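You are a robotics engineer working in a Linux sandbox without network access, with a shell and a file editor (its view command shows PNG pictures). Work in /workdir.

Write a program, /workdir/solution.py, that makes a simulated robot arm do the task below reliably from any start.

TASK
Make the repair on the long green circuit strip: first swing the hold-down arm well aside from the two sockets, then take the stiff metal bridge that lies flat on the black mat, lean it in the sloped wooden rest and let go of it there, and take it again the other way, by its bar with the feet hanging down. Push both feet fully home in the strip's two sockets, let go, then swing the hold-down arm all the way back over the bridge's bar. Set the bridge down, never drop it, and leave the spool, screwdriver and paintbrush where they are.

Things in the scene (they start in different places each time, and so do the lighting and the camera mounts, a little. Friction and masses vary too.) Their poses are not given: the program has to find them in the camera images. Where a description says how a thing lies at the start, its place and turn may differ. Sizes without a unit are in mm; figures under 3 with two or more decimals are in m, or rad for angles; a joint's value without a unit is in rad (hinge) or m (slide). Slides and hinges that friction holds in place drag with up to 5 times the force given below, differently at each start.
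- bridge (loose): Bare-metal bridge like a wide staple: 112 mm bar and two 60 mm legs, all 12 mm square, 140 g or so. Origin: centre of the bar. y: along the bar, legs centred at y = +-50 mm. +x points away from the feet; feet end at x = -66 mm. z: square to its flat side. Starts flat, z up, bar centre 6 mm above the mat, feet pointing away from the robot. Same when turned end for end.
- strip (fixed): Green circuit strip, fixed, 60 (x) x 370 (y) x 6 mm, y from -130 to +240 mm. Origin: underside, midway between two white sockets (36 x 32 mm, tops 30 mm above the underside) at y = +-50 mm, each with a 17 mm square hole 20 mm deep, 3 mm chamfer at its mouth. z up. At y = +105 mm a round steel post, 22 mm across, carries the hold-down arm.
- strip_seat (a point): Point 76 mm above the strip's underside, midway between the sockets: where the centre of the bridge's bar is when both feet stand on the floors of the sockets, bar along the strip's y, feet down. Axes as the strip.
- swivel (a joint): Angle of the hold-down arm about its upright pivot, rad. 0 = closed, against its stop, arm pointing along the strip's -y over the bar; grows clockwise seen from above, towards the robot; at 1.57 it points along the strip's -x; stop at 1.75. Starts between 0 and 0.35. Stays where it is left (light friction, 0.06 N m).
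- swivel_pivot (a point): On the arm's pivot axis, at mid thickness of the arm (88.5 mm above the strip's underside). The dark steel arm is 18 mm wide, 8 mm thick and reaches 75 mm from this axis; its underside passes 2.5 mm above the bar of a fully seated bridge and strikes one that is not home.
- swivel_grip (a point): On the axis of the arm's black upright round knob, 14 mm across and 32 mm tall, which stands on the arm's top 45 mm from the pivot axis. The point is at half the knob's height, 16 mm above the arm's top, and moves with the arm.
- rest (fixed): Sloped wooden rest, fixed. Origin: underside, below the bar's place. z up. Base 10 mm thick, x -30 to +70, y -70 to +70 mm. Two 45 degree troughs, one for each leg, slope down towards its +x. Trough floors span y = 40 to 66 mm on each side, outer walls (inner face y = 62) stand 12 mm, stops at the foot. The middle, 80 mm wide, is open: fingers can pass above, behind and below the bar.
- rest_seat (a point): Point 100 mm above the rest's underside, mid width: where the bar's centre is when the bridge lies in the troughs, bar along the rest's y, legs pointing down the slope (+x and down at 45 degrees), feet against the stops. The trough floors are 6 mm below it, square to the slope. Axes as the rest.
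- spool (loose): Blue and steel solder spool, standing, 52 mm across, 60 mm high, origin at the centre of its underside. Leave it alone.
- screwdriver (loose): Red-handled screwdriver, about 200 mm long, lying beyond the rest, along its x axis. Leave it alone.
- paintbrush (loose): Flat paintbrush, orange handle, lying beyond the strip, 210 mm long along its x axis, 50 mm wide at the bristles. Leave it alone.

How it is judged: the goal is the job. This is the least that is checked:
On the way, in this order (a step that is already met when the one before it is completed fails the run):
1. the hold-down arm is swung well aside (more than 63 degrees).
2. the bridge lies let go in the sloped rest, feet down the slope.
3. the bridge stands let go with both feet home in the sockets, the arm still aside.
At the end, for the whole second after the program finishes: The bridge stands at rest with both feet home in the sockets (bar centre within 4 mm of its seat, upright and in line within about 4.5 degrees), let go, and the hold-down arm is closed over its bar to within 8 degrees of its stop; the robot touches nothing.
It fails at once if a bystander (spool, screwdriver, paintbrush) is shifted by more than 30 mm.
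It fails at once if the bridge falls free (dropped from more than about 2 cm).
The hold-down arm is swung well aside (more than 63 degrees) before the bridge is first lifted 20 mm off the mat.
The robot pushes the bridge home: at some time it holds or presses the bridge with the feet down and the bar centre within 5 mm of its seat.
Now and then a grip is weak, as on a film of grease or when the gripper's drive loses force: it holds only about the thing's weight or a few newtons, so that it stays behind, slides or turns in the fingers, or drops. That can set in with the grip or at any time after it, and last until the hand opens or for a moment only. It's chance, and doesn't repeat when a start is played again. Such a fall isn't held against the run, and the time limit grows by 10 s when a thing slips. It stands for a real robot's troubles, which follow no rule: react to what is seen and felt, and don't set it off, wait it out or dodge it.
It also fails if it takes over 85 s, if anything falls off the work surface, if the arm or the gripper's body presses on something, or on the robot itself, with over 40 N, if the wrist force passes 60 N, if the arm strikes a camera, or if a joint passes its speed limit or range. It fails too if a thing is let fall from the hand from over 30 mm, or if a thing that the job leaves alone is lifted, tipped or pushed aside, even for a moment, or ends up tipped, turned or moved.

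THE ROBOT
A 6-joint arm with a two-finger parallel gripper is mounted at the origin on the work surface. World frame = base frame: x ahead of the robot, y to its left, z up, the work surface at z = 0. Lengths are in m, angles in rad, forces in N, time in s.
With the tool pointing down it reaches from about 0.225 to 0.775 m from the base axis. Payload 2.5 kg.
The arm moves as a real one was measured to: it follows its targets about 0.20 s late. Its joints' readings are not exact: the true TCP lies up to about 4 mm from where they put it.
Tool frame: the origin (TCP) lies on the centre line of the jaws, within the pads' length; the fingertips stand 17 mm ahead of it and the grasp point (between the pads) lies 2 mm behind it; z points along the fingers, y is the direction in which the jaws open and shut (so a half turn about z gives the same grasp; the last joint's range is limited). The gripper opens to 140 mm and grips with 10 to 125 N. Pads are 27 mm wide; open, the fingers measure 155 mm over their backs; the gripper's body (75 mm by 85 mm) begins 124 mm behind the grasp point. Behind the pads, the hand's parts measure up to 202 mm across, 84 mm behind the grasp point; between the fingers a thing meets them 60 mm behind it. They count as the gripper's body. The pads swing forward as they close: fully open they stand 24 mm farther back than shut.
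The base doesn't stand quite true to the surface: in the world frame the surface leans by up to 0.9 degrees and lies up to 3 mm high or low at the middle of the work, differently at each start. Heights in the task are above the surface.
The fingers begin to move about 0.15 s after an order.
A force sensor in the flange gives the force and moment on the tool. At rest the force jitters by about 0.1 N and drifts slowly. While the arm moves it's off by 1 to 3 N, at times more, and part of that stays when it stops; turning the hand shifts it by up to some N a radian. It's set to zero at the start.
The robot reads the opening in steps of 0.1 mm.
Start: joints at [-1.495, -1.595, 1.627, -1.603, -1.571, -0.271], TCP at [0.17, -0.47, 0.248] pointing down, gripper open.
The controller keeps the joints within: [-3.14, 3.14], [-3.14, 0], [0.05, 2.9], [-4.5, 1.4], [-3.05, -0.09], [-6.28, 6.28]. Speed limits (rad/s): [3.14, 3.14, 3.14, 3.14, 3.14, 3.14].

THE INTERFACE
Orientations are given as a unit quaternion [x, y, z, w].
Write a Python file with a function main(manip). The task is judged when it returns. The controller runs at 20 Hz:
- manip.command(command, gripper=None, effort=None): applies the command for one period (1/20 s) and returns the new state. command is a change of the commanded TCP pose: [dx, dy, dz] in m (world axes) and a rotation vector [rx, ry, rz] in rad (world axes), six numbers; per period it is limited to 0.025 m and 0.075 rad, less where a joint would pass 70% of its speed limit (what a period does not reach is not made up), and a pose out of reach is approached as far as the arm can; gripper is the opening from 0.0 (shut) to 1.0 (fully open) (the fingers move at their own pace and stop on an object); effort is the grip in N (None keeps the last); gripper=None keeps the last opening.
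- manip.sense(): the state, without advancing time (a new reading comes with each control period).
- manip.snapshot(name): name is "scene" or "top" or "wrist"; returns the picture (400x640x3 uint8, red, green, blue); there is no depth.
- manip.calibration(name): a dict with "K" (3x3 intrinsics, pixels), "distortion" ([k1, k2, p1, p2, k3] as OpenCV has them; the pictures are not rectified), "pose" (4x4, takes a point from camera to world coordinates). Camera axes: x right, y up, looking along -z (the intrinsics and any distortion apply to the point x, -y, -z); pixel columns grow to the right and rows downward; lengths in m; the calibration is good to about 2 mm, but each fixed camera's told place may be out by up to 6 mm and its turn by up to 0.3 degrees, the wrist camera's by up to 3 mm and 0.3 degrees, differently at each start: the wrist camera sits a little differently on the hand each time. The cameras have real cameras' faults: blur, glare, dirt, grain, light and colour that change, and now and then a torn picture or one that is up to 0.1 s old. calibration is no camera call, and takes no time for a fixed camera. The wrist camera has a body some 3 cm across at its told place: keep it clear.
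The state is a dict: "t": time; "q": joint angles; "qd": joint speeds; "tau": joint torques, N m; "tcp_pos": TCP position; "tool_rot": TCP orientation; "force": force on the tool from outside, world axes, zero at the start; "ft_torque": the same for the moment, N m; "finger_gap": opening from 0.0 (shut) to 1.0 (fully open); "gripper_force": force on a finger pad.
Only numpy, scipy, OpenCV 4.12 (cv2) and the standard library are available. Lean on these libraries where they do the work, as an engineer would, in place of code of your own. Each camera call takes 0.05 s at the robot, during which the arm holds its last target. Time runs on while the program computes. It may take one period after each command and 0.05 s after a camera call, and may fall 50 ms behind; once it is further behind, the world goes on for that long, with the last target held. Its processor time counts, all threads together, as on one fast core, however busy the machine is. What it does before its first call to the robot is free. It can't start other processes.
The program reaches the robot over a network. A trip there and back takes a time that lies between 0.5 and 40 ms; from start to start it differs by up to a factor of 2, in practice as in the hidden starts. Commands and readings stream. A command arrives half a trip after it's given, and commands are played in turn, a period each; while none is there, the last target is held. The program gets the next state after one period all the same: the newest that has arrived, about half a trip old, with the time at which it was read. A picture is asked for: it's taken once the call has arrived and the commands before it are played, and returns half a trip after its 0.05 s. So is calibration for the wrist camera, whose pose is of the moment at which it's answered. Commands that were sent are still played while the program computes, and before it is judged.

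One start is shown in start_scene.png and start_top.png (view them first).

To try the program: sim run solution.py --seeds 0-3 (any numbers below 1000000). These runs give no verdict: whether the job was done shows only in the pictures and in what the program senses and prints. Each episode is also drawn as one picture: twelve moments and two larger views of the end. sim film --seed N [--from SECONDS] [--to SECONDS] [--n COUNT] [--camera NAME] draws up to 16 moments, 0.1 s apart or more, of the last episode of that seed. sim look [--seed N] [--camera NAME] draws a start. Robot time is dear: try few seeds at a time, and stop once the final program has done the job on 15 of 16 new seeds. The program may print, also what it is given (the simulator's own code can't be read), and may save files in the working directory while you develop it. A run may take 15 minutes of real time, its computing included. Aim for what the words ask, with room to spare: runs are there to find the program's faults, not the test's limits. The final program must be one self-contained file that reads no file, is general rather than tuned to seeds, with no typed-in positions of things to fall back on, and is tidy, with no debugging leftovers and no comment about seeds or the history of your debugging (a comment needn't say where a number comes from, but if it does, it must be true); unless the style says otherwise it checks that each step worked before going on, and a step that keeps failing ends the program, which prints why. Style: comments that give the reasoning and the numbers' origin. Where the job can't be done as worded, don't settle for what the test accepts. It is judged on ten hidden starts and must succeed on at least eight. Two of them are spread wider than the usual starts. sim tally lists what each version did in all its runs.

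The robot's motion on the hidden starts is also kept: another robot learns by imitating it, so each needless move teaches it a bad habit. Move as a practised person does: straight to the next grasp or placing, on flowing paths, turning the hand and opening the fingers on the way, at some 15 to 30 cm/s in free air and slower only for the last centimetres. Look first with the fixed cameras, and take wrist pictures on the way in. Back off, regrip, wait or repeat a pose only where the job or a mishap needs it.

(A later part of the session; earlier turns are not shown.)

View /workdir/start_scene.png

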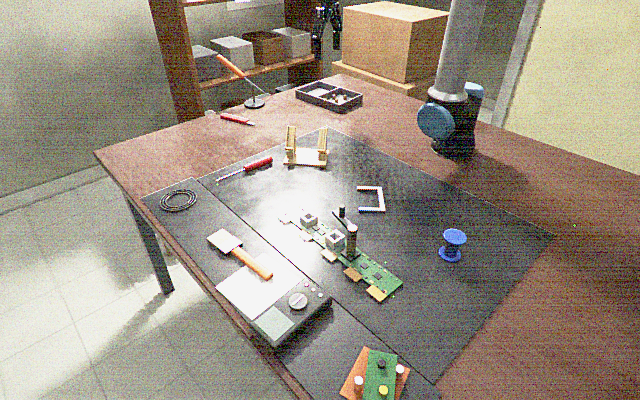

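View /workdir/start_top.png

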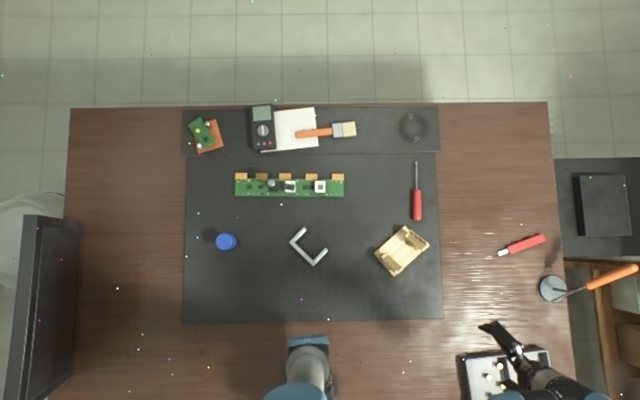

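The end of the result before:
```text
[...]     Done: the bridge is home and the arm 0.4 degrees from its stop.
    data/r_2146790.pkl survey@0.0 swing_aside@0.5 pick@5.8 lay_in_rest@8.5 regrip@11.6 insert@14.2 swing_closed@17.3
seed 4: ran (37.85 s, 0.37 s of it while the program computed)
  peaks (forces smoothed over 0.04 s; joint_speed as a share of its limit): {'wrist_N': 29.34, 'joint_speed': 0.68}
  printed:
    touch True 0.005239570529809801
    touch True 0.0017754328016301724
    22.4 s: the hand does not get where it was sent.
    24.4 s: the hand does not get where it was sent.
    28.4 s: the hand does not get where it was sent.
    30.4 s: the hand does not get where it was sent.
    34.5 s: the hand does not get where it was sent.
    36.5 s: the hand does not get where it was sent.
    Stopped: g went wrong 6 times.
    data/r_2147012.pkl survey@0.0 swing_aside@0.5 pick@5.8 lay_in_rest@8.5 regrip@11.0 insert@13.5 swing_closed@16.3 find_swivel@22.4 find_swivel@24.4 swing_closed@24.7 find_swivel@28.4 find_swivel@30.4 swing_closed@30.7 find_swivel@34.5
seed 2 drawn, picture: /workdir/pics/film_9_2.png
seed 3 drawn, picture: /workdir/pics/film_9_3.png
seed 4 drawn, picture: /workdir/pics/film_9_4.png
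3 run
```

```bash
cd /workdir; python3 an.py data/r_2147012.pkl fp; python3 an.py data/r_2147012.pkl s 10.3 11.3;  python3 an.py data/r_2147012.pkl s 20.5 22.6; python3 - <<'E'
import pickle,numpy as np
np.set_printoptions(precision=2,suppress=True)
D=pickle.load(open('data/r_2147012.pkl','rb'))
for s,c,g,e in D['steps'][::10]: print('%.1f'%s['t'],s['q'],s['qd'],s['tcp_pos'])
E
```

View /workdir/m.png

View /workdir/p.png

```text
data/r_2147012.pkl [('survey', 0.0167), ('swing_aside', 0.5083), ('pick', 5.7667), ('lay_in_rest', 8.5333), ('regrip', 10.9917), ('insert', 13.475), ('swing_closed', 16.3083), ('find_swivel', 22.4083), ('find_swivel', 24.4083), ('swing_closed', 24.7), ('find_swivel', 28.45), ('find_swivel', 30.45), ('swing_closed', 30.725), ('find_swivel', 34.525)]
 0.24 STRIP  find       pos [631.3   1.2  -0.8] d [ 4.7 -3.2 -0.8 -0.8  0.4  2.6] sd [ 0.4  0.3  1.7] su 0.66 v [ 0.0  0.0  0.0]
 0.24 STRIP  find       pos [623.1  -8.7   4.3] d [ -3.5 -13.1   4.3  -9.9   2.6  10.0] sd [ 1.1  1.3  1.4] su 0.68 v [ 0.0  0.0  0.0]
 0.30 REST   find       pos [ 427.3 -163.9    0.5] d [-0.7  3.4  0.5  0.0  0.8 -8.2] sd [ 0.4  0.4  1.9] su 0.64 v [ 0.0  0.0  0.0]
 0.30 REST   find       pos [ 414.6 -178.4    5.2] d [-13.4 -11.1   5.2  -0.3   2.4 -11.4] sd [ 1.8  1.8  1.5] su 0.65 v [ 0.0  0.0  0.0]
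 0.30 REST   find       pos [ 447.4 -129.2    0.6] d [-0.6  3.5  0.6 -0.3 -1.2 -4.2] sd [ 0.4  0.4  1.9] su 0.59 v [ 0.0  0.0  0.0]
 0.30 REST   find       pos [ 432.9 -146.2    3.0] d [-15.1 -13.5   3.0  -1.4   2.3   6.8] sd [ 2.0  2.1  1.8] su 0.46 v [ 0.0  0.0  0.0]
 0.43 BRIDGE find       pos [ 454.3  105.3    6.1] d [ -1.7   3.3   0.1   1.1  -0.1 -58.7] sd [ 0.3  0.4  1.9] su 0.85 v [ 0.0  0.0  0.0]
 0.43 BRIDGE find       pos [ 442.3   94.6   10.7] d [-13.7  -7.4   4.7  -5.8   1.6 -44.6] sd [ 1.8  1.3  1.7] su 0.78 v [ 0.0  0.0  0.0]
 0.51 HAND   calibrate_ pos [ 0.4  0.2  1.0] d [ 0.4  0.2  1.0  1.4 -0.1 -3.1] sd [ 0.1  0.1  0.3] su 0.77 v [ 0.0  0.0  0.0]
 3.18 STRIP  update     pos [630.4  -5.5   0.3] d [-1.0 -6.7  1.2 -4.4  1.9  9.9] sd [ 0.3  0.2  1.2] su 0.60 v [161.6 212.7 -44.9]
 3.23 SWIVEL best_fit   pos [ 650.5  101.3   87.6] d [ 0.0  0.0  0.0  0.0  0.0  0.0] sd [ 0.5  0.5  0.5] su 0.00 v [161.6 212.7 -44.9]
 3.57 STRIP  update     pos [632.0  -4.3   0.9] d [-1.0 -1.6  1.2  0.3  4.1  1.6] sd [ 0.1  0.1  0.5] su 0.65 v [ 89.2 107.8 -75.1]
 3.62 SWIVEL best_fit   pos [ 651.0  101.0   87.6] d [-0.0 -0.3 -0.1  0.1 -0.0 24.9] sd [ 0.4  0.4  0.5] su 0.50 v [ 89.2 107.8 -75.1]
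 7.20 BRIDGE update     pos [ 455.3   99.4   10.9] d [ 0.9 -5.9  4.9 -7.4  0.3 -2.1] sd [ 0.1  0.1  0.8] su 0.78 v [ -65.1  -33.8 -149.8]
 7.58 BRIDGE update     pos [ 455.1   99.5   10.9] d [ 1.2  0.5  1.4  2.9  1.1 -8.3] sd [ 0.1  0.1  0.6] su 0.72 v [ -11.0  -13.6 -112.1]
 9.96 REST   update     pos [ 429.1 -167.4    8.5] d [ 1.8 -3.4  8.0 -7.6 10.9  2.2] sd [ 0.3  0.3  0.3] su 0.48 v [ 63.6   6.3 -11.6]
10.01 BRIDGE update     pos [-0.9  0.8 13.4] d [-0.9  0.8 -1.3  0.8 -5.5  6.0] sd [ 0.2  0.1  0.7] su 0.45 v [ 0.0  0.0  0.0]
10.34 REST   update     pos [ 428.7 -169.2    8.6] d [  0.0  -6.9   2.3 -10.7  13.0  17.8] sd [ 0.4  0.4  0.8] su 0.56 v [-31.7 -50.2 -68.4]
10.39 BRIDGE update     pos [  0.0   0.8  13.2] d [ 0.9  0.5 -0.2  1.5 -1.2  0.9] sd [ 0.2  0.1  0.6] su 0.55 v [ 0.0  0.0  0.0]
12.68 REST   update     pos [ 427.8 -167.6    6.1] d [-1.4 -0.2 -2.6  2.4  0.2  2.8] sd [ 0.1  0.3  0.4] su 0.58 v [ -72.7 -118.5 -100.5]
12.72 BRIDGE update     pos [ 427.9 -166.7  106.0] d [ -0.6  -0.1  -0.1 -62.2  39.8   2.1] sd [ 0.2  0.5  0.6] su 0.74 v [ -72.7 -118.5 -100.5]
14.90 STRIP  update     pos [630.3  -3.7   1.1] d [-2.8 -1.0  1.3  0.7 -2.7  8.4] sd [ 0.3  0.2  0.7] su 0.66 v [ 199.3  195.5   21.5]
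14.95 BRIDGE update     pos [-1.3  0.2 -0.3] d [-1.2  0.2  1.6  0.3  0.6  1.6] sd [ 0.2  0.1  0.6] su 0.75 v [ 0.0  0.0  0.0]
15.28 STRIP  update     pos [631.1  -4.3   1.6] d [-0.5 -0.9  1.0 -2.0 -4.3  4.8] sd [ 0.2  0.2  0.7] su 0.67 v [139.3  97.0 -71.2]
15.32 BRIDGE update     pos [-1.1  0.2  0.3] d [  0.1   0.1   0.6   0.2 -10.4   0.9] sd [ 0.2  0.1  0.6] su 0.68 v [ 0.0  0.0  0.0]
16.31 BRIDGE best_fit   pos [630.6  -3.5  76.1] d [-1.5 -0.4 -0.6 26.0 -1.3  9.4] sd [ 0.1  0.5  1.7] su 0.72 v [-9.2 -8.4 -4.0]
24.59 STRIP  update     pos [632.5  -4.4   2.1] d [ 0.9 -0.8  1.4  1.9  0.2 -1.3] sd [ 0.1  0.2  0.7] su 0.73 v [-5.7 -6.5 -1.9]
24.64 SWIVEL best_fit   pos [ 650.8   99.6   89.8] d [ 0.2 -0.0 -0.0  0.0  0.0 12.8] sd [ 0.4  0.3  0.5] su 0.65 v [-5.7 -6.5 -1.9]
24.64 SWIVEL best_fit   pos [ 650.9   99.5   89.8] d [  0.3  -0.0  -0.0   0.0   0.0 211.7] sd [ 0.4  0.3  0.5] su 0.65 v [-5.7 -6.5 -1.9]
24.64 SWIVEL best_fit   pos [ 650.9   99.5   89.8] d [  0.3  -0.0  -0.0   0.0   0.0 410.9] sd [ 0.4  0.3  0.5] su 0.65 v [-5.7 -6.5 -1.9]
24.64 SWIVEL best_fit   pos [ 650.6   99.6   89.8] d [  0.0  -0.0   0.0   0.0   0.0 210.3] sd [ 0.5  0.5  0.5] su 0.15 v [-5.7 -6.5 -1.9]
24.64 SWIVEL best_fit   pos [ 650.7   99.5   89.8] d [  0.1  -0.1   0.0   0.0   0.0 410.0] sd [ 0.5  0.5  0.5] su 0.18 v [-5.7 -6.5 -1.9]
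24.64 SWIVEL best_fit   pos [ 650.7   99.5   89.8] d [  0.1  -0.1   0.0   0.0   0.0 599.5] sd [ 0.5  0.5  0.5] su 0.16 v [-5.7 -6.5 -1.9]
24.70 SWIVEL best_fit   pos [ 650.7   99.5   89.8] d [  0.0  -0.1  -0.0   0.0  -0.0 240.7] sd [ 0.5  0.5  0.5] su 0.04 v [-5.7 -6.5 -1.9]
24.70 SWIVEL best_fit   pos [ 650.6   99.6   89.8] d [  0.0   0.0   0.0  -0.0   0.0 -44.3] sd [ 0.5  0.5  0.5] su 0.06 v [-5.7 -6.5 -1.9]
24.70 SWIVEL best_fit   pos [ 650.6   99.5   89.8] d [ -0.0  -0.1  -0.0   0.0  -0.0 119.9] sd [ 0.5  0.5  0.5] su 0.07 v [-5.7 -6.5 -1.9]
30.62 STRIP  update     pos [632.6  -4.4   2.6] d [ 0.0 -0.0  0.7 -0.6  0.1 -0.2] sd [ 0.2  0.2  0.8] su 0.72 v [-5.2 -5.7 -1.8]
30.68 SWIVEL best_fit   pos [ 650.9   99.7   90.3] d [ 0.2  0.1 -0.0  0.0  0.0 12.4] sd [ 0.4  0.3  0.5] su 0.61 v [-5.2 -5.7 -1.8]
30.68 SWIVEL best_fit   pos [ 650.9   99.7   90.3] d [  0.3   0.1  -0.0   0.0   0.0 211.1] sd [ 0.4  0.3  0.5] su 0.61 v [-5.2 -5.7 -1.8]
30.68 SWIVEL best_fit   pos [ 651.0   99.6   90.3] d [  0.3   0.0  -0.0   0.0   0.0 410.2] sd [ 0.4  0.3  0.5] su 0.62 v [-5.2 -5.7 -1.8]
30.68 SWIVEL best_fit   pos [ 650.8   99.6   90.3] d [  0.1  -0.0  -0.0   0.0   0.0 191.5] sd [ 0.5  0.5  0.5] su 0.14 v [-5.2 -5.7 -1.8]
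30.68 SWIVEL best_fit   pos [ 650.8   99.5   90.3] d [  0.1  -0.1  -0.0   0.0   0.0 383.0] sd [ 0.5  0.5  0.5] su 0.14 v [-5.2 -5.7 -1.8]
30.68 SWIVEL best_fit   pos [ 650.8   99.5   90.3] d [  0.1  -0.1  -0.0   0.0   0.0 575.1] sd [ 0.5  0.5  0.5] su 0.14 v [-5.2 -5.7 -1.8]
30.73 SWIVEL best_fit   pos [ 650.7   99.6   90.3] d [ 0.0 -0.0 -0.0  0.0  0.0  7.6] sd [ 0.5  0.5  0.5] su 0.01 v [-5.2 -5.7 -1.8]
30.73 SWIVEL best_fit   pos [ 650.7   99.6   90.3] d [  0.0   0.0   0.0  -0.0   0.0 -42.2] sd [ 0.5  0.5  0.5] su 0.07 v [-5.2 -5.7 -1.8]
30.73 SWIVEL best_fit   pos [ 650.7   99.6   90.3] d [-0.0 -0.0 -0.0  0.0 -0.0 56.8] sd [ 0.5  0.5  0.5] su 0.03 v [-5.2 -5.7 -1.8]
data/r_2147012.pkl [('survey', 0.0167), ('swing_aside', 0.5083), ('pick', 5.7667), ('lay_in_rest', 8.5333), ('regrip', 10.9917), ('insert', 13.475), ('swing_closed', 16.3083), ('find_swivel', 22.4083), ('find_swivel', 24.4083), ('swing_closed', 24.7), ('find_swivel', 28.45), ('find_swivel', 30.45), ('swing_closed', 30.725), ('find_swivel', 34.525)]
10.39 [ 444.0 -134.4  133.8] v 116 F [ 3.7  0.8  0.0] M [130.9 -86.2   5.3] gap 10.6/0 gf 21.6
10.44 [ 442.9 -137.5  132.4] v  72 F [ 3.7  1.3  0.9] M [135.3 -86.2   2.5] gap 10.6/0 gf 21.6
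10.49 [ 442.1 -140.0  131.1] v  59 F [ 3.7  0.9  1.1] M [134.6 -85.3   4.1] gap 10.6/0 gf 21.6
10.54 [ 441.2 -142.2  129.6] v  56 F [ 3.6  1.2  1.0] M [135.5 -87.6   3.7] gap 10.6/0 gf 21.6
10.59 [ 440.3 -144.4  128.1] v  56 F [ 3.7  1.0  0.8] M [135.5 -86.5   3.3] gap 10.6/0 gf 21.6
10.64 [ 439.4 -146.5  126.5] v  54 F [ 3.9  0.8  1.0] M [137.6 -86.8   4.5] gap 10.6/0 gf 21.6
10.69 [ 438.6 -148.5  125.2] v  52 F [ 3.7  0.9  1.2] M [136.9 -87.4   2.0] gap 10.6/0 gf 21.6
10.74 [ 437.9 -150.5  124.0] v  48 F [ 3.6  0.5  0.7] M [136.3 -85.1   1.5] gap 10.6/0 gf 21.6
10.79 [ 437.3 -152.3  123.0] v  43 F [ 4.4  1.5  1.3] M [151.9 -88.7  -2.9] gap 10.6/0 gf 21.7
10.84 [ 436.9 -153.7  122.2] v  34 F [ 5.4  4.9  3.8] M [213.8 -94.7 -23.2] gap 10.6/0 gf 22.2
10.89 [ 436.6 -154.9  121.5] v  28 F [ 5.7  6.9  5.0] M [ 226.2 -100.6  -25.9] gap 10.6/0 gf 23.2
10.94 [ 436.3 -155.9  121.0] v  23 F [ 6.7  7.6  5.2] M [ 244.6 -112.4  -23.9] gap 10.6/50 gf 24.4
10.99 [ 436.1 -156.6  120.5] v  18 F [ 4.7 -1.3 -0.1] M [ 100.1 -102.8   45.4] gap 10.6/50 gf 21.0
11.04 [ 435.7 -156.6  120.4] v   7 F [ 3.7  1.1  0.8] M [140.9 -85.2   2.6] gap 10.6/50 gf 21.6
11.09 [ 435.9 -156.3  120.6] v  10 F [ 4.3  1.2  2.3] M [117.7 -74.4   3.8] gap 14.6/50 gf 0.0
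11.14 [ 436.2 -155.9  120.9] v  11 F [ 4.3  1.2  2.3] M [118.7 -74.4   5.5] gap 26.7/50 gf 0.0
11.19 [ 436.3 -155.6  121.0] v   8 F [ 4.2  1.3  1.8] M [120.8 -74.8   3.0] gap 39.2/50 gf 0.0
11.24 [ 436.3 -155.3  120.9] v   6 F [ 3.8  1.7  1.7] M [124.8 -78.0   3.3] gap 49.2/50 gf 0.0
11.29 [ 436.1 -155.2  120.6] v   7 F [ 4.3  1.8  1.5] M [123.0 -77.7   4.6] gap 49.9/50 gf 0.0
data/r_2147012.pkl [('survey', 0.0167), ('swing_aside', 0.5083), ('pick', 5.7667), ('lay_in_rest', 8.5333), ('regrip', 10.9917), ('insert', 13.475), ('swing_closed', 16.3083), ('find_swivel', 22.4083), ('find_swivel', 24.4083), ('swing_closed', 24.7), ('find_swivel', 28.45), ('find_swivel', 30.45), ('swing_closed', 30.725), ('find_swivel', 34.525)]
20.51 [ 644.5   52.9  120.2] v   3 F [-20.1  -9.7   8.2] M [-382.2  658.2   21.0] gap 13.0/0 gf 17.1
20.56 [ 644.6   52.9  120.2] v   2 F [-21.0  -9.9   8.7] M [-381.3  687.3   21.0] gap 13.0/0 gf 17.1
20.61 [ 644.6   52.9  120.2] v   1 F [-21.9  -9.9   9.0] M [-379.2  712.4   20.3] gap 13.0/0 gf 17.2
20.66 [ 644.7   52.9  120.2] v   1 F [-22.3  -9.8   9.1] M [-378.6  728.6   19.6] gap 13.0/0 gf 17.2
20.71 [ 644.7   52.9  120.2] v   0 F [-22.7 -10.0   9.4] M [-377.0  734.7   18.6] gap 13.0/0 gf 17.2
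20.76 [ 644.7   52.9  120.2] v   0 F [-22.8  -9.8   9.2] M [-378.8  740.9   20.3] gap 13.0/36 gf 17.2
20.81 [ 644.7   52.9  120.2] v   0 F [-23.0  -9.8   9.2] M [-377.1  745.5   19.0] gap 13.0/36 gf 17.2
20.86 [ 644.7   52.9  120.2] v   0 F [-22.8  -9.7   9.4] M [-378.1  746.6   19.5] gap 13.0/36 gf 17.2
20.91 [ 645.1   53.1  120.2] v   9 F [-0.4  0.1 -0.6] M [-16.1  -4.5  -0.1] gap 17.0/36 gf 0.1
20.96 [ 646.5   54.3  120.7] v  38 F [-0.6  2.0  0.3] M [ 6.5 -3.3 -0.5] gap 29.1/36 gf 0.0
21.01 [ 646.7   54.5  121.0] v   9 F [-1.1  1.8 -0.5] M [ 3.7  2.7 -0.5] gap 35.8/36 gf 0.0
21.06 [ 646.7   54.6  121.8] v  16 F [-1.0  1.7 -0.8] M [ 2.8  5.3  2.2] gap 36.1/36 gf 0.0
21.11 [ 646.6   54.6  123.5] v  35 F [-1.0  1.7 -0.9] M [ 0.8  3.9  0.0] gap 36.1/36 gf 0.0
21.16 [ 646.6   54.6  126.5] v  59 F [-0.8  1.6 -0.7] M [ 2.7  1.7  0.4] gap 36.1/36 gf 0.0
21.21 [ 646.7   54.6  130.6] v  82 F [-0.3  1.5 -1.1] M [ 1.4  2.3  0.1] gap 36.1/36 gf 0.0
21.26 [ 646.8   54.6  135.5] v  98 F [-0.9  2.4 -0.6] M [ 2.4  0.3 -0.4] gap 36.1/36 gf 0.0
21.31 [ 646.8   54.6  140.7] v 104 F [ 0.1  2.1 -0.2] M [ 2.7  1.6 -0.5] gap 36.1/36 gf 0.0
21.36 [ 646.9   54.6  145.8] v 102 F [-0.8  2.4 -0.4] M [ 3.7  2.1  1.3] gap 36.1/36 gf 0.0
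21.41 [ 646.9   54.6  150.5] v  94 F [-0.1  1.8 -0.2] M [ 2.6  1.7 -0.7] gap 36.1/36 gf 0.0
21.46 [ 646.9   54.6  154.7] v  84 F [-0.0  1.9 -0.2] M [ 0.7  1.2 -0.7] gap 36.1/36 gf 0.0
21.51 [ 646.9   54.6  158.4] v  73 F [-1.3  2.4 -0.2] M [ 2.0  2.5  0.1] gap 36.1/36 gf 0.0
21.56 [ 646.9   54.6  161.5] v  62 F [-1.1  2.0  0.3] M [ 2.9  3.0  0.5] gap 36.1/36 gf 0.0
21.61 [ 646.9   54.6  164.0] v  51 F [-0.7  1.5 -0.2] M [ 3.9  0.1  0.1] gap 36.1/36 gf 0.0
21.66 [ 646.9   54.6  166.1] v  41 F [-0.2  2.2  0.0] M [ 3.1  1.6 -1.2] gap 36.1/36 gf 0.0
21.71 [ 646.9   54.6  167.6] v  31 F [-0.3  1.7  0.3] M [ 3.7  2.9 -0.9] gap 36.1/36 gf 0.0
21.76 [ 646.8   54.6  168.7] v  22 F [-0.7  1.6 -0.0] M [ 1.6  3.0 -1.2] gap 36.1/36 gf 0.0
21.81 [ 646.8   54.6  169.4] v  14 F [-0.5  1.7  0.0] M [ 2.1  2.7 -0.9] gap 36.1/36 gf 0.0
21.86 [ 646.8   54.6  169.9] v   9 F [-0.6  2.1 -0.4] M [ 4.6  2.1 -0.7] gap 36.1/36 gf 0.0
21.91 [ 646.8   54.6  170.1] v   6 F [-0.6  1.5 -0.1] M [ 2.2  1.4  0.1] gap 36.1/36 gf 0.0
21.96 [ 646.8   54.6  170.3] v   3 F [-0.5  1.8 -0.1] M [ 2.5  1.4 -0.1] gap 36.1/36 gf 0.0
22.01 [ 646.8   54.6  170.4] v   2 F [-0.3  2.0 -0.3] M [ 1.3  1.0  0.3] gap 36.1/36 gf 0.0
22.06 [ 646.8   54.6  170.5] v   1 F [-0.2  1.9 -0.3] M [ 0.7  1.9 -0.4] gap 36.1/36 gf 0.0
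22.11 [ 646.8   54.6  170.5] v   1 F [-0.2  1.8 -0.4] M [ 2.2  2.4 -1.4] gap 36.1/36 gf 0.0
22.16 [ 646.8   54.6  170.5] v   1 F [-0.3  1.7 -0.3] M [ 1.6  1.8  0.1] gap 36.1/36 gf 0.0
22.21 [ 646.8   54.6  170.5] v   0 F [-0.2  1.9 -0.3] M [ 2.5  2.4 -0.2] gap 36.1/36 gf 0.0
22.26 [ 646.8   54.6  170.6] v   0 F [-0.1  1.9 -0.3] M [ 2.3  0.2 -1.3] gap 36.1/36 gf 0.0
22.31 [ 646.8   54.6  170.6] v   0 F [-0.3  2.0 -0.4] M [ 1.9  1.8 -0.5] gap 36.1/36 gf 0.0
22.36 [ 646.8   54.6  170.6] v   0 F [-0.2  1.8 -0.2] M [ 3.4  0.5 -0.5] gap 36.1/36 gf 0.0
22.41 [ 646.8   54.6  170.6] v   0 F [-0.4  2.1 -0.3] M [ 2.9  1.3 -1.1] gap 36.1/36 gf 0.0
22.46 [ 646.8   54.6  170.6] v   0 F [-0.4  1.9 -0.3] M [ 2.3  2.1 -0.6] gap 36.1/36 gf 0.0
22.51 [ 646.7   54.6  170.6] v   1 F [-0.0  2.1 -0.2] M [ 3.2 -1.4 -1.3] gap 36.1/36 gf 0.0
22.56 [ 646.5   54.4  170.5] v   6 F [-0.2  1.9 -0.5] M [ 4.5  0.6 -1.5] gap 36.1/36 gf 0.0
0.6 [-1.5  -1.59  1.63 -1.6  -1.57 -0.27] [-0. -0. -0. -0.  0.  0.] [ 0.17 -0.47  0.25]
1.1 [-1.43 -1.64  1.68 -1.61 -1.57 -0.17] [ 0.38 -0.23  0.28 -0.05  0.    0.58] [ 0.2  -0.44  0.24]
1.6 [-1.18 -1.73  1.8  -1.64 -1.57  0.2 ] [ 0.59 -0.1   0.17 -0.06  0.    0.83] [ 0.29 -0.34  0.23]
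2.1 [-0.87 -1.73  1.84 -1.68 -1.57  0.64] [ 0.65  0.12 -0.02 -0.1   0.    0.89] [ 0.38 -0.24  0.21]
2.6 [-0.55 -1.62  1.78 -1.74 -1.57  1.08] [ 0.59  0.31 -0.2  -0.1  -0.    0.83] [ 0.47 -0.13  0.2 ]
3.1 [-0.29 -1.43  1.64 -1.77 -1.57  1.47] [ 0.46  0.43 -0.38 -0.05  0.    0.71] [ 0.56 -0.03  0.18]
3.7 [-0.12 -1.23  1.48 -1.82 -1.57  1.74] [ 0.03  0.09  0.03 -0.13 -0.    0.05] [0.63 0.06 0.14]
4.2 [-0.12 -1.21  1.5  -1.86 -1.57  1.72] [-0.    0.01  0.01 -0.02  0.   -0.01] [0.64 0.06 0.12]
4.7 [-0.12 -1.21  1.51 -1.87 -1.57  1.76] [ 0.02 -0.06  0.08 -0.03 -0.01  0.51] [0.64 0.06 0.12]
5.2 [-0.09 -1.26  1.57 -1.88 -1.57  2.3 ] [ 0.1  -0.06  0.08 -0.02 -0.    1.27] [0.61 0.08 0.12]
5.7 [-0.05 -1.27  1.58 -1.89 -1.57  2.72] [ 0.02  0.   -0.01  0.    0.    0.2 ] [0.61 0.1  0.12]
6.2 [-0.05 -1.28  1.55 -1.84 -1.57  2.74] [ 0.   -0.12 -0.24  0.35 -0.   -0.09] [0.61 0.11 0.14]
6.7 [-0.05 -1.41  1.66 -1.83 -1.57  2.34] [-0.01 -0.29  0.59 -0.29  0.   -1.16] [0.55 0.11 0.16]
7.3 [-0.06 -1.54  2.01 -2.04 -1.57  1.68] [-0.01 -0.07  0.36 -0.3  -0.   -0.62] [0.47 0.11 0.08]
7.9 [-0.07 -1.51  2.12 -2.19 -1.58  1.55] [-0.01  0.07  0.05 -0.12  0.   -0.  ] [0.45 0.1  0.03]
8.4 [-0.07 -1.49  2.14 -2.21 -1.57  1.55] [ 0.    0.    0.   -0.01 -0.   -0.  ] [0.45 0.1  0.03]
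8.9 [-0.07 -1.5   2.13 -2.19 -1.57  1.55] [-0.02 -0.11 -0.13  0.28  0.   -0.07] [0.45 0.1  0.03]
9.4 [-0.14 -1.44  1.86 -1.78 -1.67  1.18] [-0.08  0.34 -0.66  0.85 -0.46 -0.94] [0.46 0.04 0.09]
9.9 [-0.13 -1.31  1.66 -1.53 -2.    0.79] [ 0.09  0.1  -0.02  0.1  -0.82 -0.68] [ 0.45 -0.06  0.13]
10.5 [-0.14 -1.32  1.79 -1.67 -2.28  0.54] [-0.07 -0.01  0.13 -0.17 -0.06 -0.1 ] [ 0.44 -0.14  0.13]
11.0 [-0.16 -1.32  1.83 -1.73 -2.3   0.5 ] [ 0.01  0.   -0.02  0.03  0.01  0.02] [ 0.44 -0.16  0.12]
11.5 [-0.28 -1.44  1.89 -1.86 -2.09  0.29] [-0.6  -0.48  0.25 -0.45  0.95 -0.85] [ 0.43 -0.16  0.12]
12.0 [-0.67 -1.61  2.   -1.93 -1.55 -0.14] [-0.85 -0.14  0.15  0.18  1.12 -0.87] [ 0.43 -0.16  0.11]
12.5 [-1.05 -1.55  2.02 -1.7  -1.07 -0.61] [-0.56  0.35 -0.05  0.64  0.67 -0.91] [ 0.43 -0.16  0.11]
13.1 [-1.14 -1.49  2.01 -1.59 -0.96 -0.77] [-0.02  0.01  0.   -0.   -0.01 -0.02] [ 0.43 -0.17  0.11]
13.6 [-1.14 -1.48  2.01 -1.59 -0.97 -0.77] [ 0. -0. -0.  0. -0. -0.] [ 0.43 -0.17  0.11]
14.1 [-1.06 -1.61  2.05 -1.7  -0.96 -0.5 ] [ 0.56 -0.5   0.37 -1.08 -0.09  1.75] [ 0.45 -0.15  0.13]
14.6 [-0.62 -1.64  2.06 -2.16 -1.24  0.53] [ 0.99  0.4  -0.48 -0.27 -0.87  1.95] [ 0.53 -0.09  0.14]
15.2 [-0.26 -1.31  1.64 -1.96 -1.55  1.37] [ 0.28  0.59 -0.69  0.49 -0.16  0.94] [ 0.61 -0.02  0.13]
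15.8 [-0.22 -1.2   1.58 -1.95 -1.58  1.51] [ 0.02  0.04  0.05 -0.1  -0.03  0.02] [ 0.63 -0.01  0.09]
16.4 [-0.22 -1.2   1.6  -1.98 -1.58  1.5 ] [-0.01 -0.02  0.02 -0.01  0.01 -0.03] [ 0.63 -0.01  0.08]
16.9 [-0.22 -1.23  1.55 -1.9  -1.58  1.54] [ 0.07 -0.15 -0.25  0.39  0.    0.55] [ 0.63 -0.    0.11]
17.4 [-0.14 -1.28  1.51 -1.8  -1.57  2.12] [ 0.19 -0.06  0.    0.06  0.01  1.35] [0.62 0.05 0.15]
17.9 [-0.06 -1.29  1.55 -1.83 -1.57  2.69] [ 0.06  0.05  0.17 -0.21 -0.    0.4 ] [0.6  0.1  0.15]
18.4 [-0.05 -1.28  1.59 -1.89 -1.57  2.73] [-0.    0.    0.01 -0.02  0.    0.  ] [0.6  0.1  0.12]
18.9 [-0.05 -1.28  1.6  -1.9  -1.57  2.69] [-0.05 -0.01  0.01 -0.    0.01 -0.54] [0.6  0.1  0.12]
19.4 [-0.1  -1.27  1.58 -1.89 -1.57  2.14] [-0.1   0.08 -0.12  0.04 -0.01 -1.24] [0.61 0.07 0.12]
19.9 [-0.13 -1.22  1.51 -1.87 -1.57  1.68] [-0.01  0.06 -0.08  0.02  0.   -0.45] [0.63 0.06 0.12]
20.4 [-0.13 -1.2   1.49 -1.86 -1.57  1.54] [-0.    0.03 -0.04  0.01  0.   -0.19] [0.64 0.05 0.12]
20.9 [-0.13 -1.19  1.48 -1.86 -1.57  1.51] [-0.  0. -0.  0. -0. -0.] [0.64 0.05 0.12]
21.4 [-0.13 -1.21  1.43 -1.8  -1.57  1.51] [ 0.   -0.05 -0.18  0.23  0.   -0.  ] [0.65 0.05 0.15]
21.9 [-0.13 -1.22  1.39 -1.74 -1.57  1.51] [-0.   -0.   -0.01  0.02 -0.    0.  ] [0.65 0.05 0.17]
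22.4 [-0.13 -1.22  1.38 -1.74 -1.57  1.51] [ 0. -0.  0. -0.  0. -0.] [0.65 0.05 0.17]
22.9 [-0.13 -1.23  1.39 -1.74 -1.56  1.5 ] [ 0.05 -0.01 -0.11  0.12 -0.    0.05] [0.65 0.06 0.17]
23.4 [-0.02 -1.19  1.3  -1.69 -1.56  1.61] [ 0.18  0.07 -0.11  0.04 -0.01  0.17] [0.65 0.12 0.19]
23.9 [ 0.02 -1.18  1.28 -1.68 -1.57  1.65] [ 0.01  0.   -0.01  0.01 -0.    0.01] [0.65 0.15 0.19]
24.4 [ 0.02 -1.18  1.28 -1.68 -1.57  1.65] [ 0.  0.  0. -0. -0.  0.] [0.65 0.15 0.19]
25.0 [ 0.02 -1.18  1.29 -1.68 -1.56  1.64] [-0.02  0.01 -0.    0.01 -0.01 -0.  ] [0.65 0.15 0.19]
25.5 [-0.1  -1.22  1.4  -1.75 -1.57  1.61] [-0.23 -0.03  0.32 -0.29  0.   -0.08] [0.64 0.07 0.17]
26.0 [-0.13 -1.2   1.48 -1.86 -1.57  1.59] [-0.    0.02  0.05 -0.07 -0.   -0.  ] [0.64 0.05 0.13]
26.5 [-0.13 -1.2   1.49 -1.86 -1.57  1.59] [-0.   -0.    0.   -0.    0.   -0.01] [0.64 0.05 0.12]
27.0 [-0.13 -1.2   1.49 -1.87 -1.56  1.56] [-0.02 -0.04  0.05 -0.02  0.01  0.04] [0.64 0.05 0.12]
27.5 [-0.13 -1.23  1.44 -1.79 -1.56  1.57] [-0.   -0.04 -0.15  0.19  0.    0.  ] [0.64 0.05 0.16]
28.0 [-0.13 -1.24  1.41 -1.75 -1.56  1.57] [ 0.   -0.   -0.01  0.01 -0.   -0.  ] [0.64 0.05 0.17]
28.5 [-0.13 -1.24  1.41 -1.75 -1.56  1.57] [-0. -0. -0. -0.  0.  0.] [0.64 0.05 0.17]
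29.0 [-0.12 -1.24  1.39 -1.73 -1.56  1.57] [ 0.19  0.06 -0.21  0.16 -0.01  0.19] [0.64 0.06 0.18]
29.5 [-0.   -1.18  1.29 -1.68 -1.57  1.69] [ 0.13  0.07 -0.11  0.04 -0.01  0.13] [0.65 0.13 0.19]
30.0 [ 0.02 -1.17  1.27 -1.67 -1.57  1.71] [ 0. -0. -0. -0. -0.  0.] [0.66 0.15 0.19]
30.5 [ 0.02 -1.17  1.27 -1.67 -1.57  1.71] [ 0. -0.  0.  0. -0.  0.] [0.66 0.15 0.19]
31.1 [ 0.01 -1.18  1.28 -1.68 -1.57  1.7 ] [-0.11 -0.04  0.1  -0.04 -0.01 -0.08] [0.65 0.14 0.19]
31.6 [-0.11 -1.22  1.42 -1.78 -1.57  1.61] [-0.12  0.01  0.28 -0.28  0.   -0.09] [0.64 0.06 0.15]
32.1 [-0.13 -1.2   1.49 -1.86 -1.57  1.6 ] [-0.    0.01  0.02 -0.03 -0.   -0.  ] [0.64 0.05 0.12]
32.6 [-0.13 -1.2   1.49 -1.86 -1.57  1.59] [-0.    0.01 -0.01  0.01 -0.   -0.04] [0.64 0.05 0.12]
33.1 [-0.13 -1.2   1.49 -1.87 -1.56  1.55] [-0.01 -0.03  0.02  0.    0.01  0.03] [0.64 0.05 0.12]
33.6 [-0.13 -1.23  1.43 -1.78 -1.56  1.56] [ 0.   -0.03 -0.13  0.16 -0.   -0.  ] [0.64 0.05 0.16]
34.1 [-0.13 -1.23  1.4  -1.75 -1.56  1.56] [-0.   -0.   -0.    0.01  0.    0.  ] [0.64 0.05 0.17]
34.6 [-0.13 -1.23  1.4  -1.75 -1.56  1.56] [-0.01 -0.01  0.02 -0.02  0.01 -0.02] [0.64 0.05 0.17]
35.1 [-0.11 -1.23  1.38 -1.72 -1.56  1.57] [ 0.25  0.09 -0.23  0.15 -0.02  0.25] [0.64 0.07 0.18]
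35.6 [ 0.   -1.18  1.28 -1.68 -1.57  1.68] [ 0.11  0.06 -0.09  0.04 -0.01  0.1 ] [0.65 0.14 0.19]
36.1 [ 0.02 -1.17  1.27 -1.67 -1.57  1.7 ] [ 0.  0. -0.  0. -0.  0.] [0.66 0.15 0.19]
```

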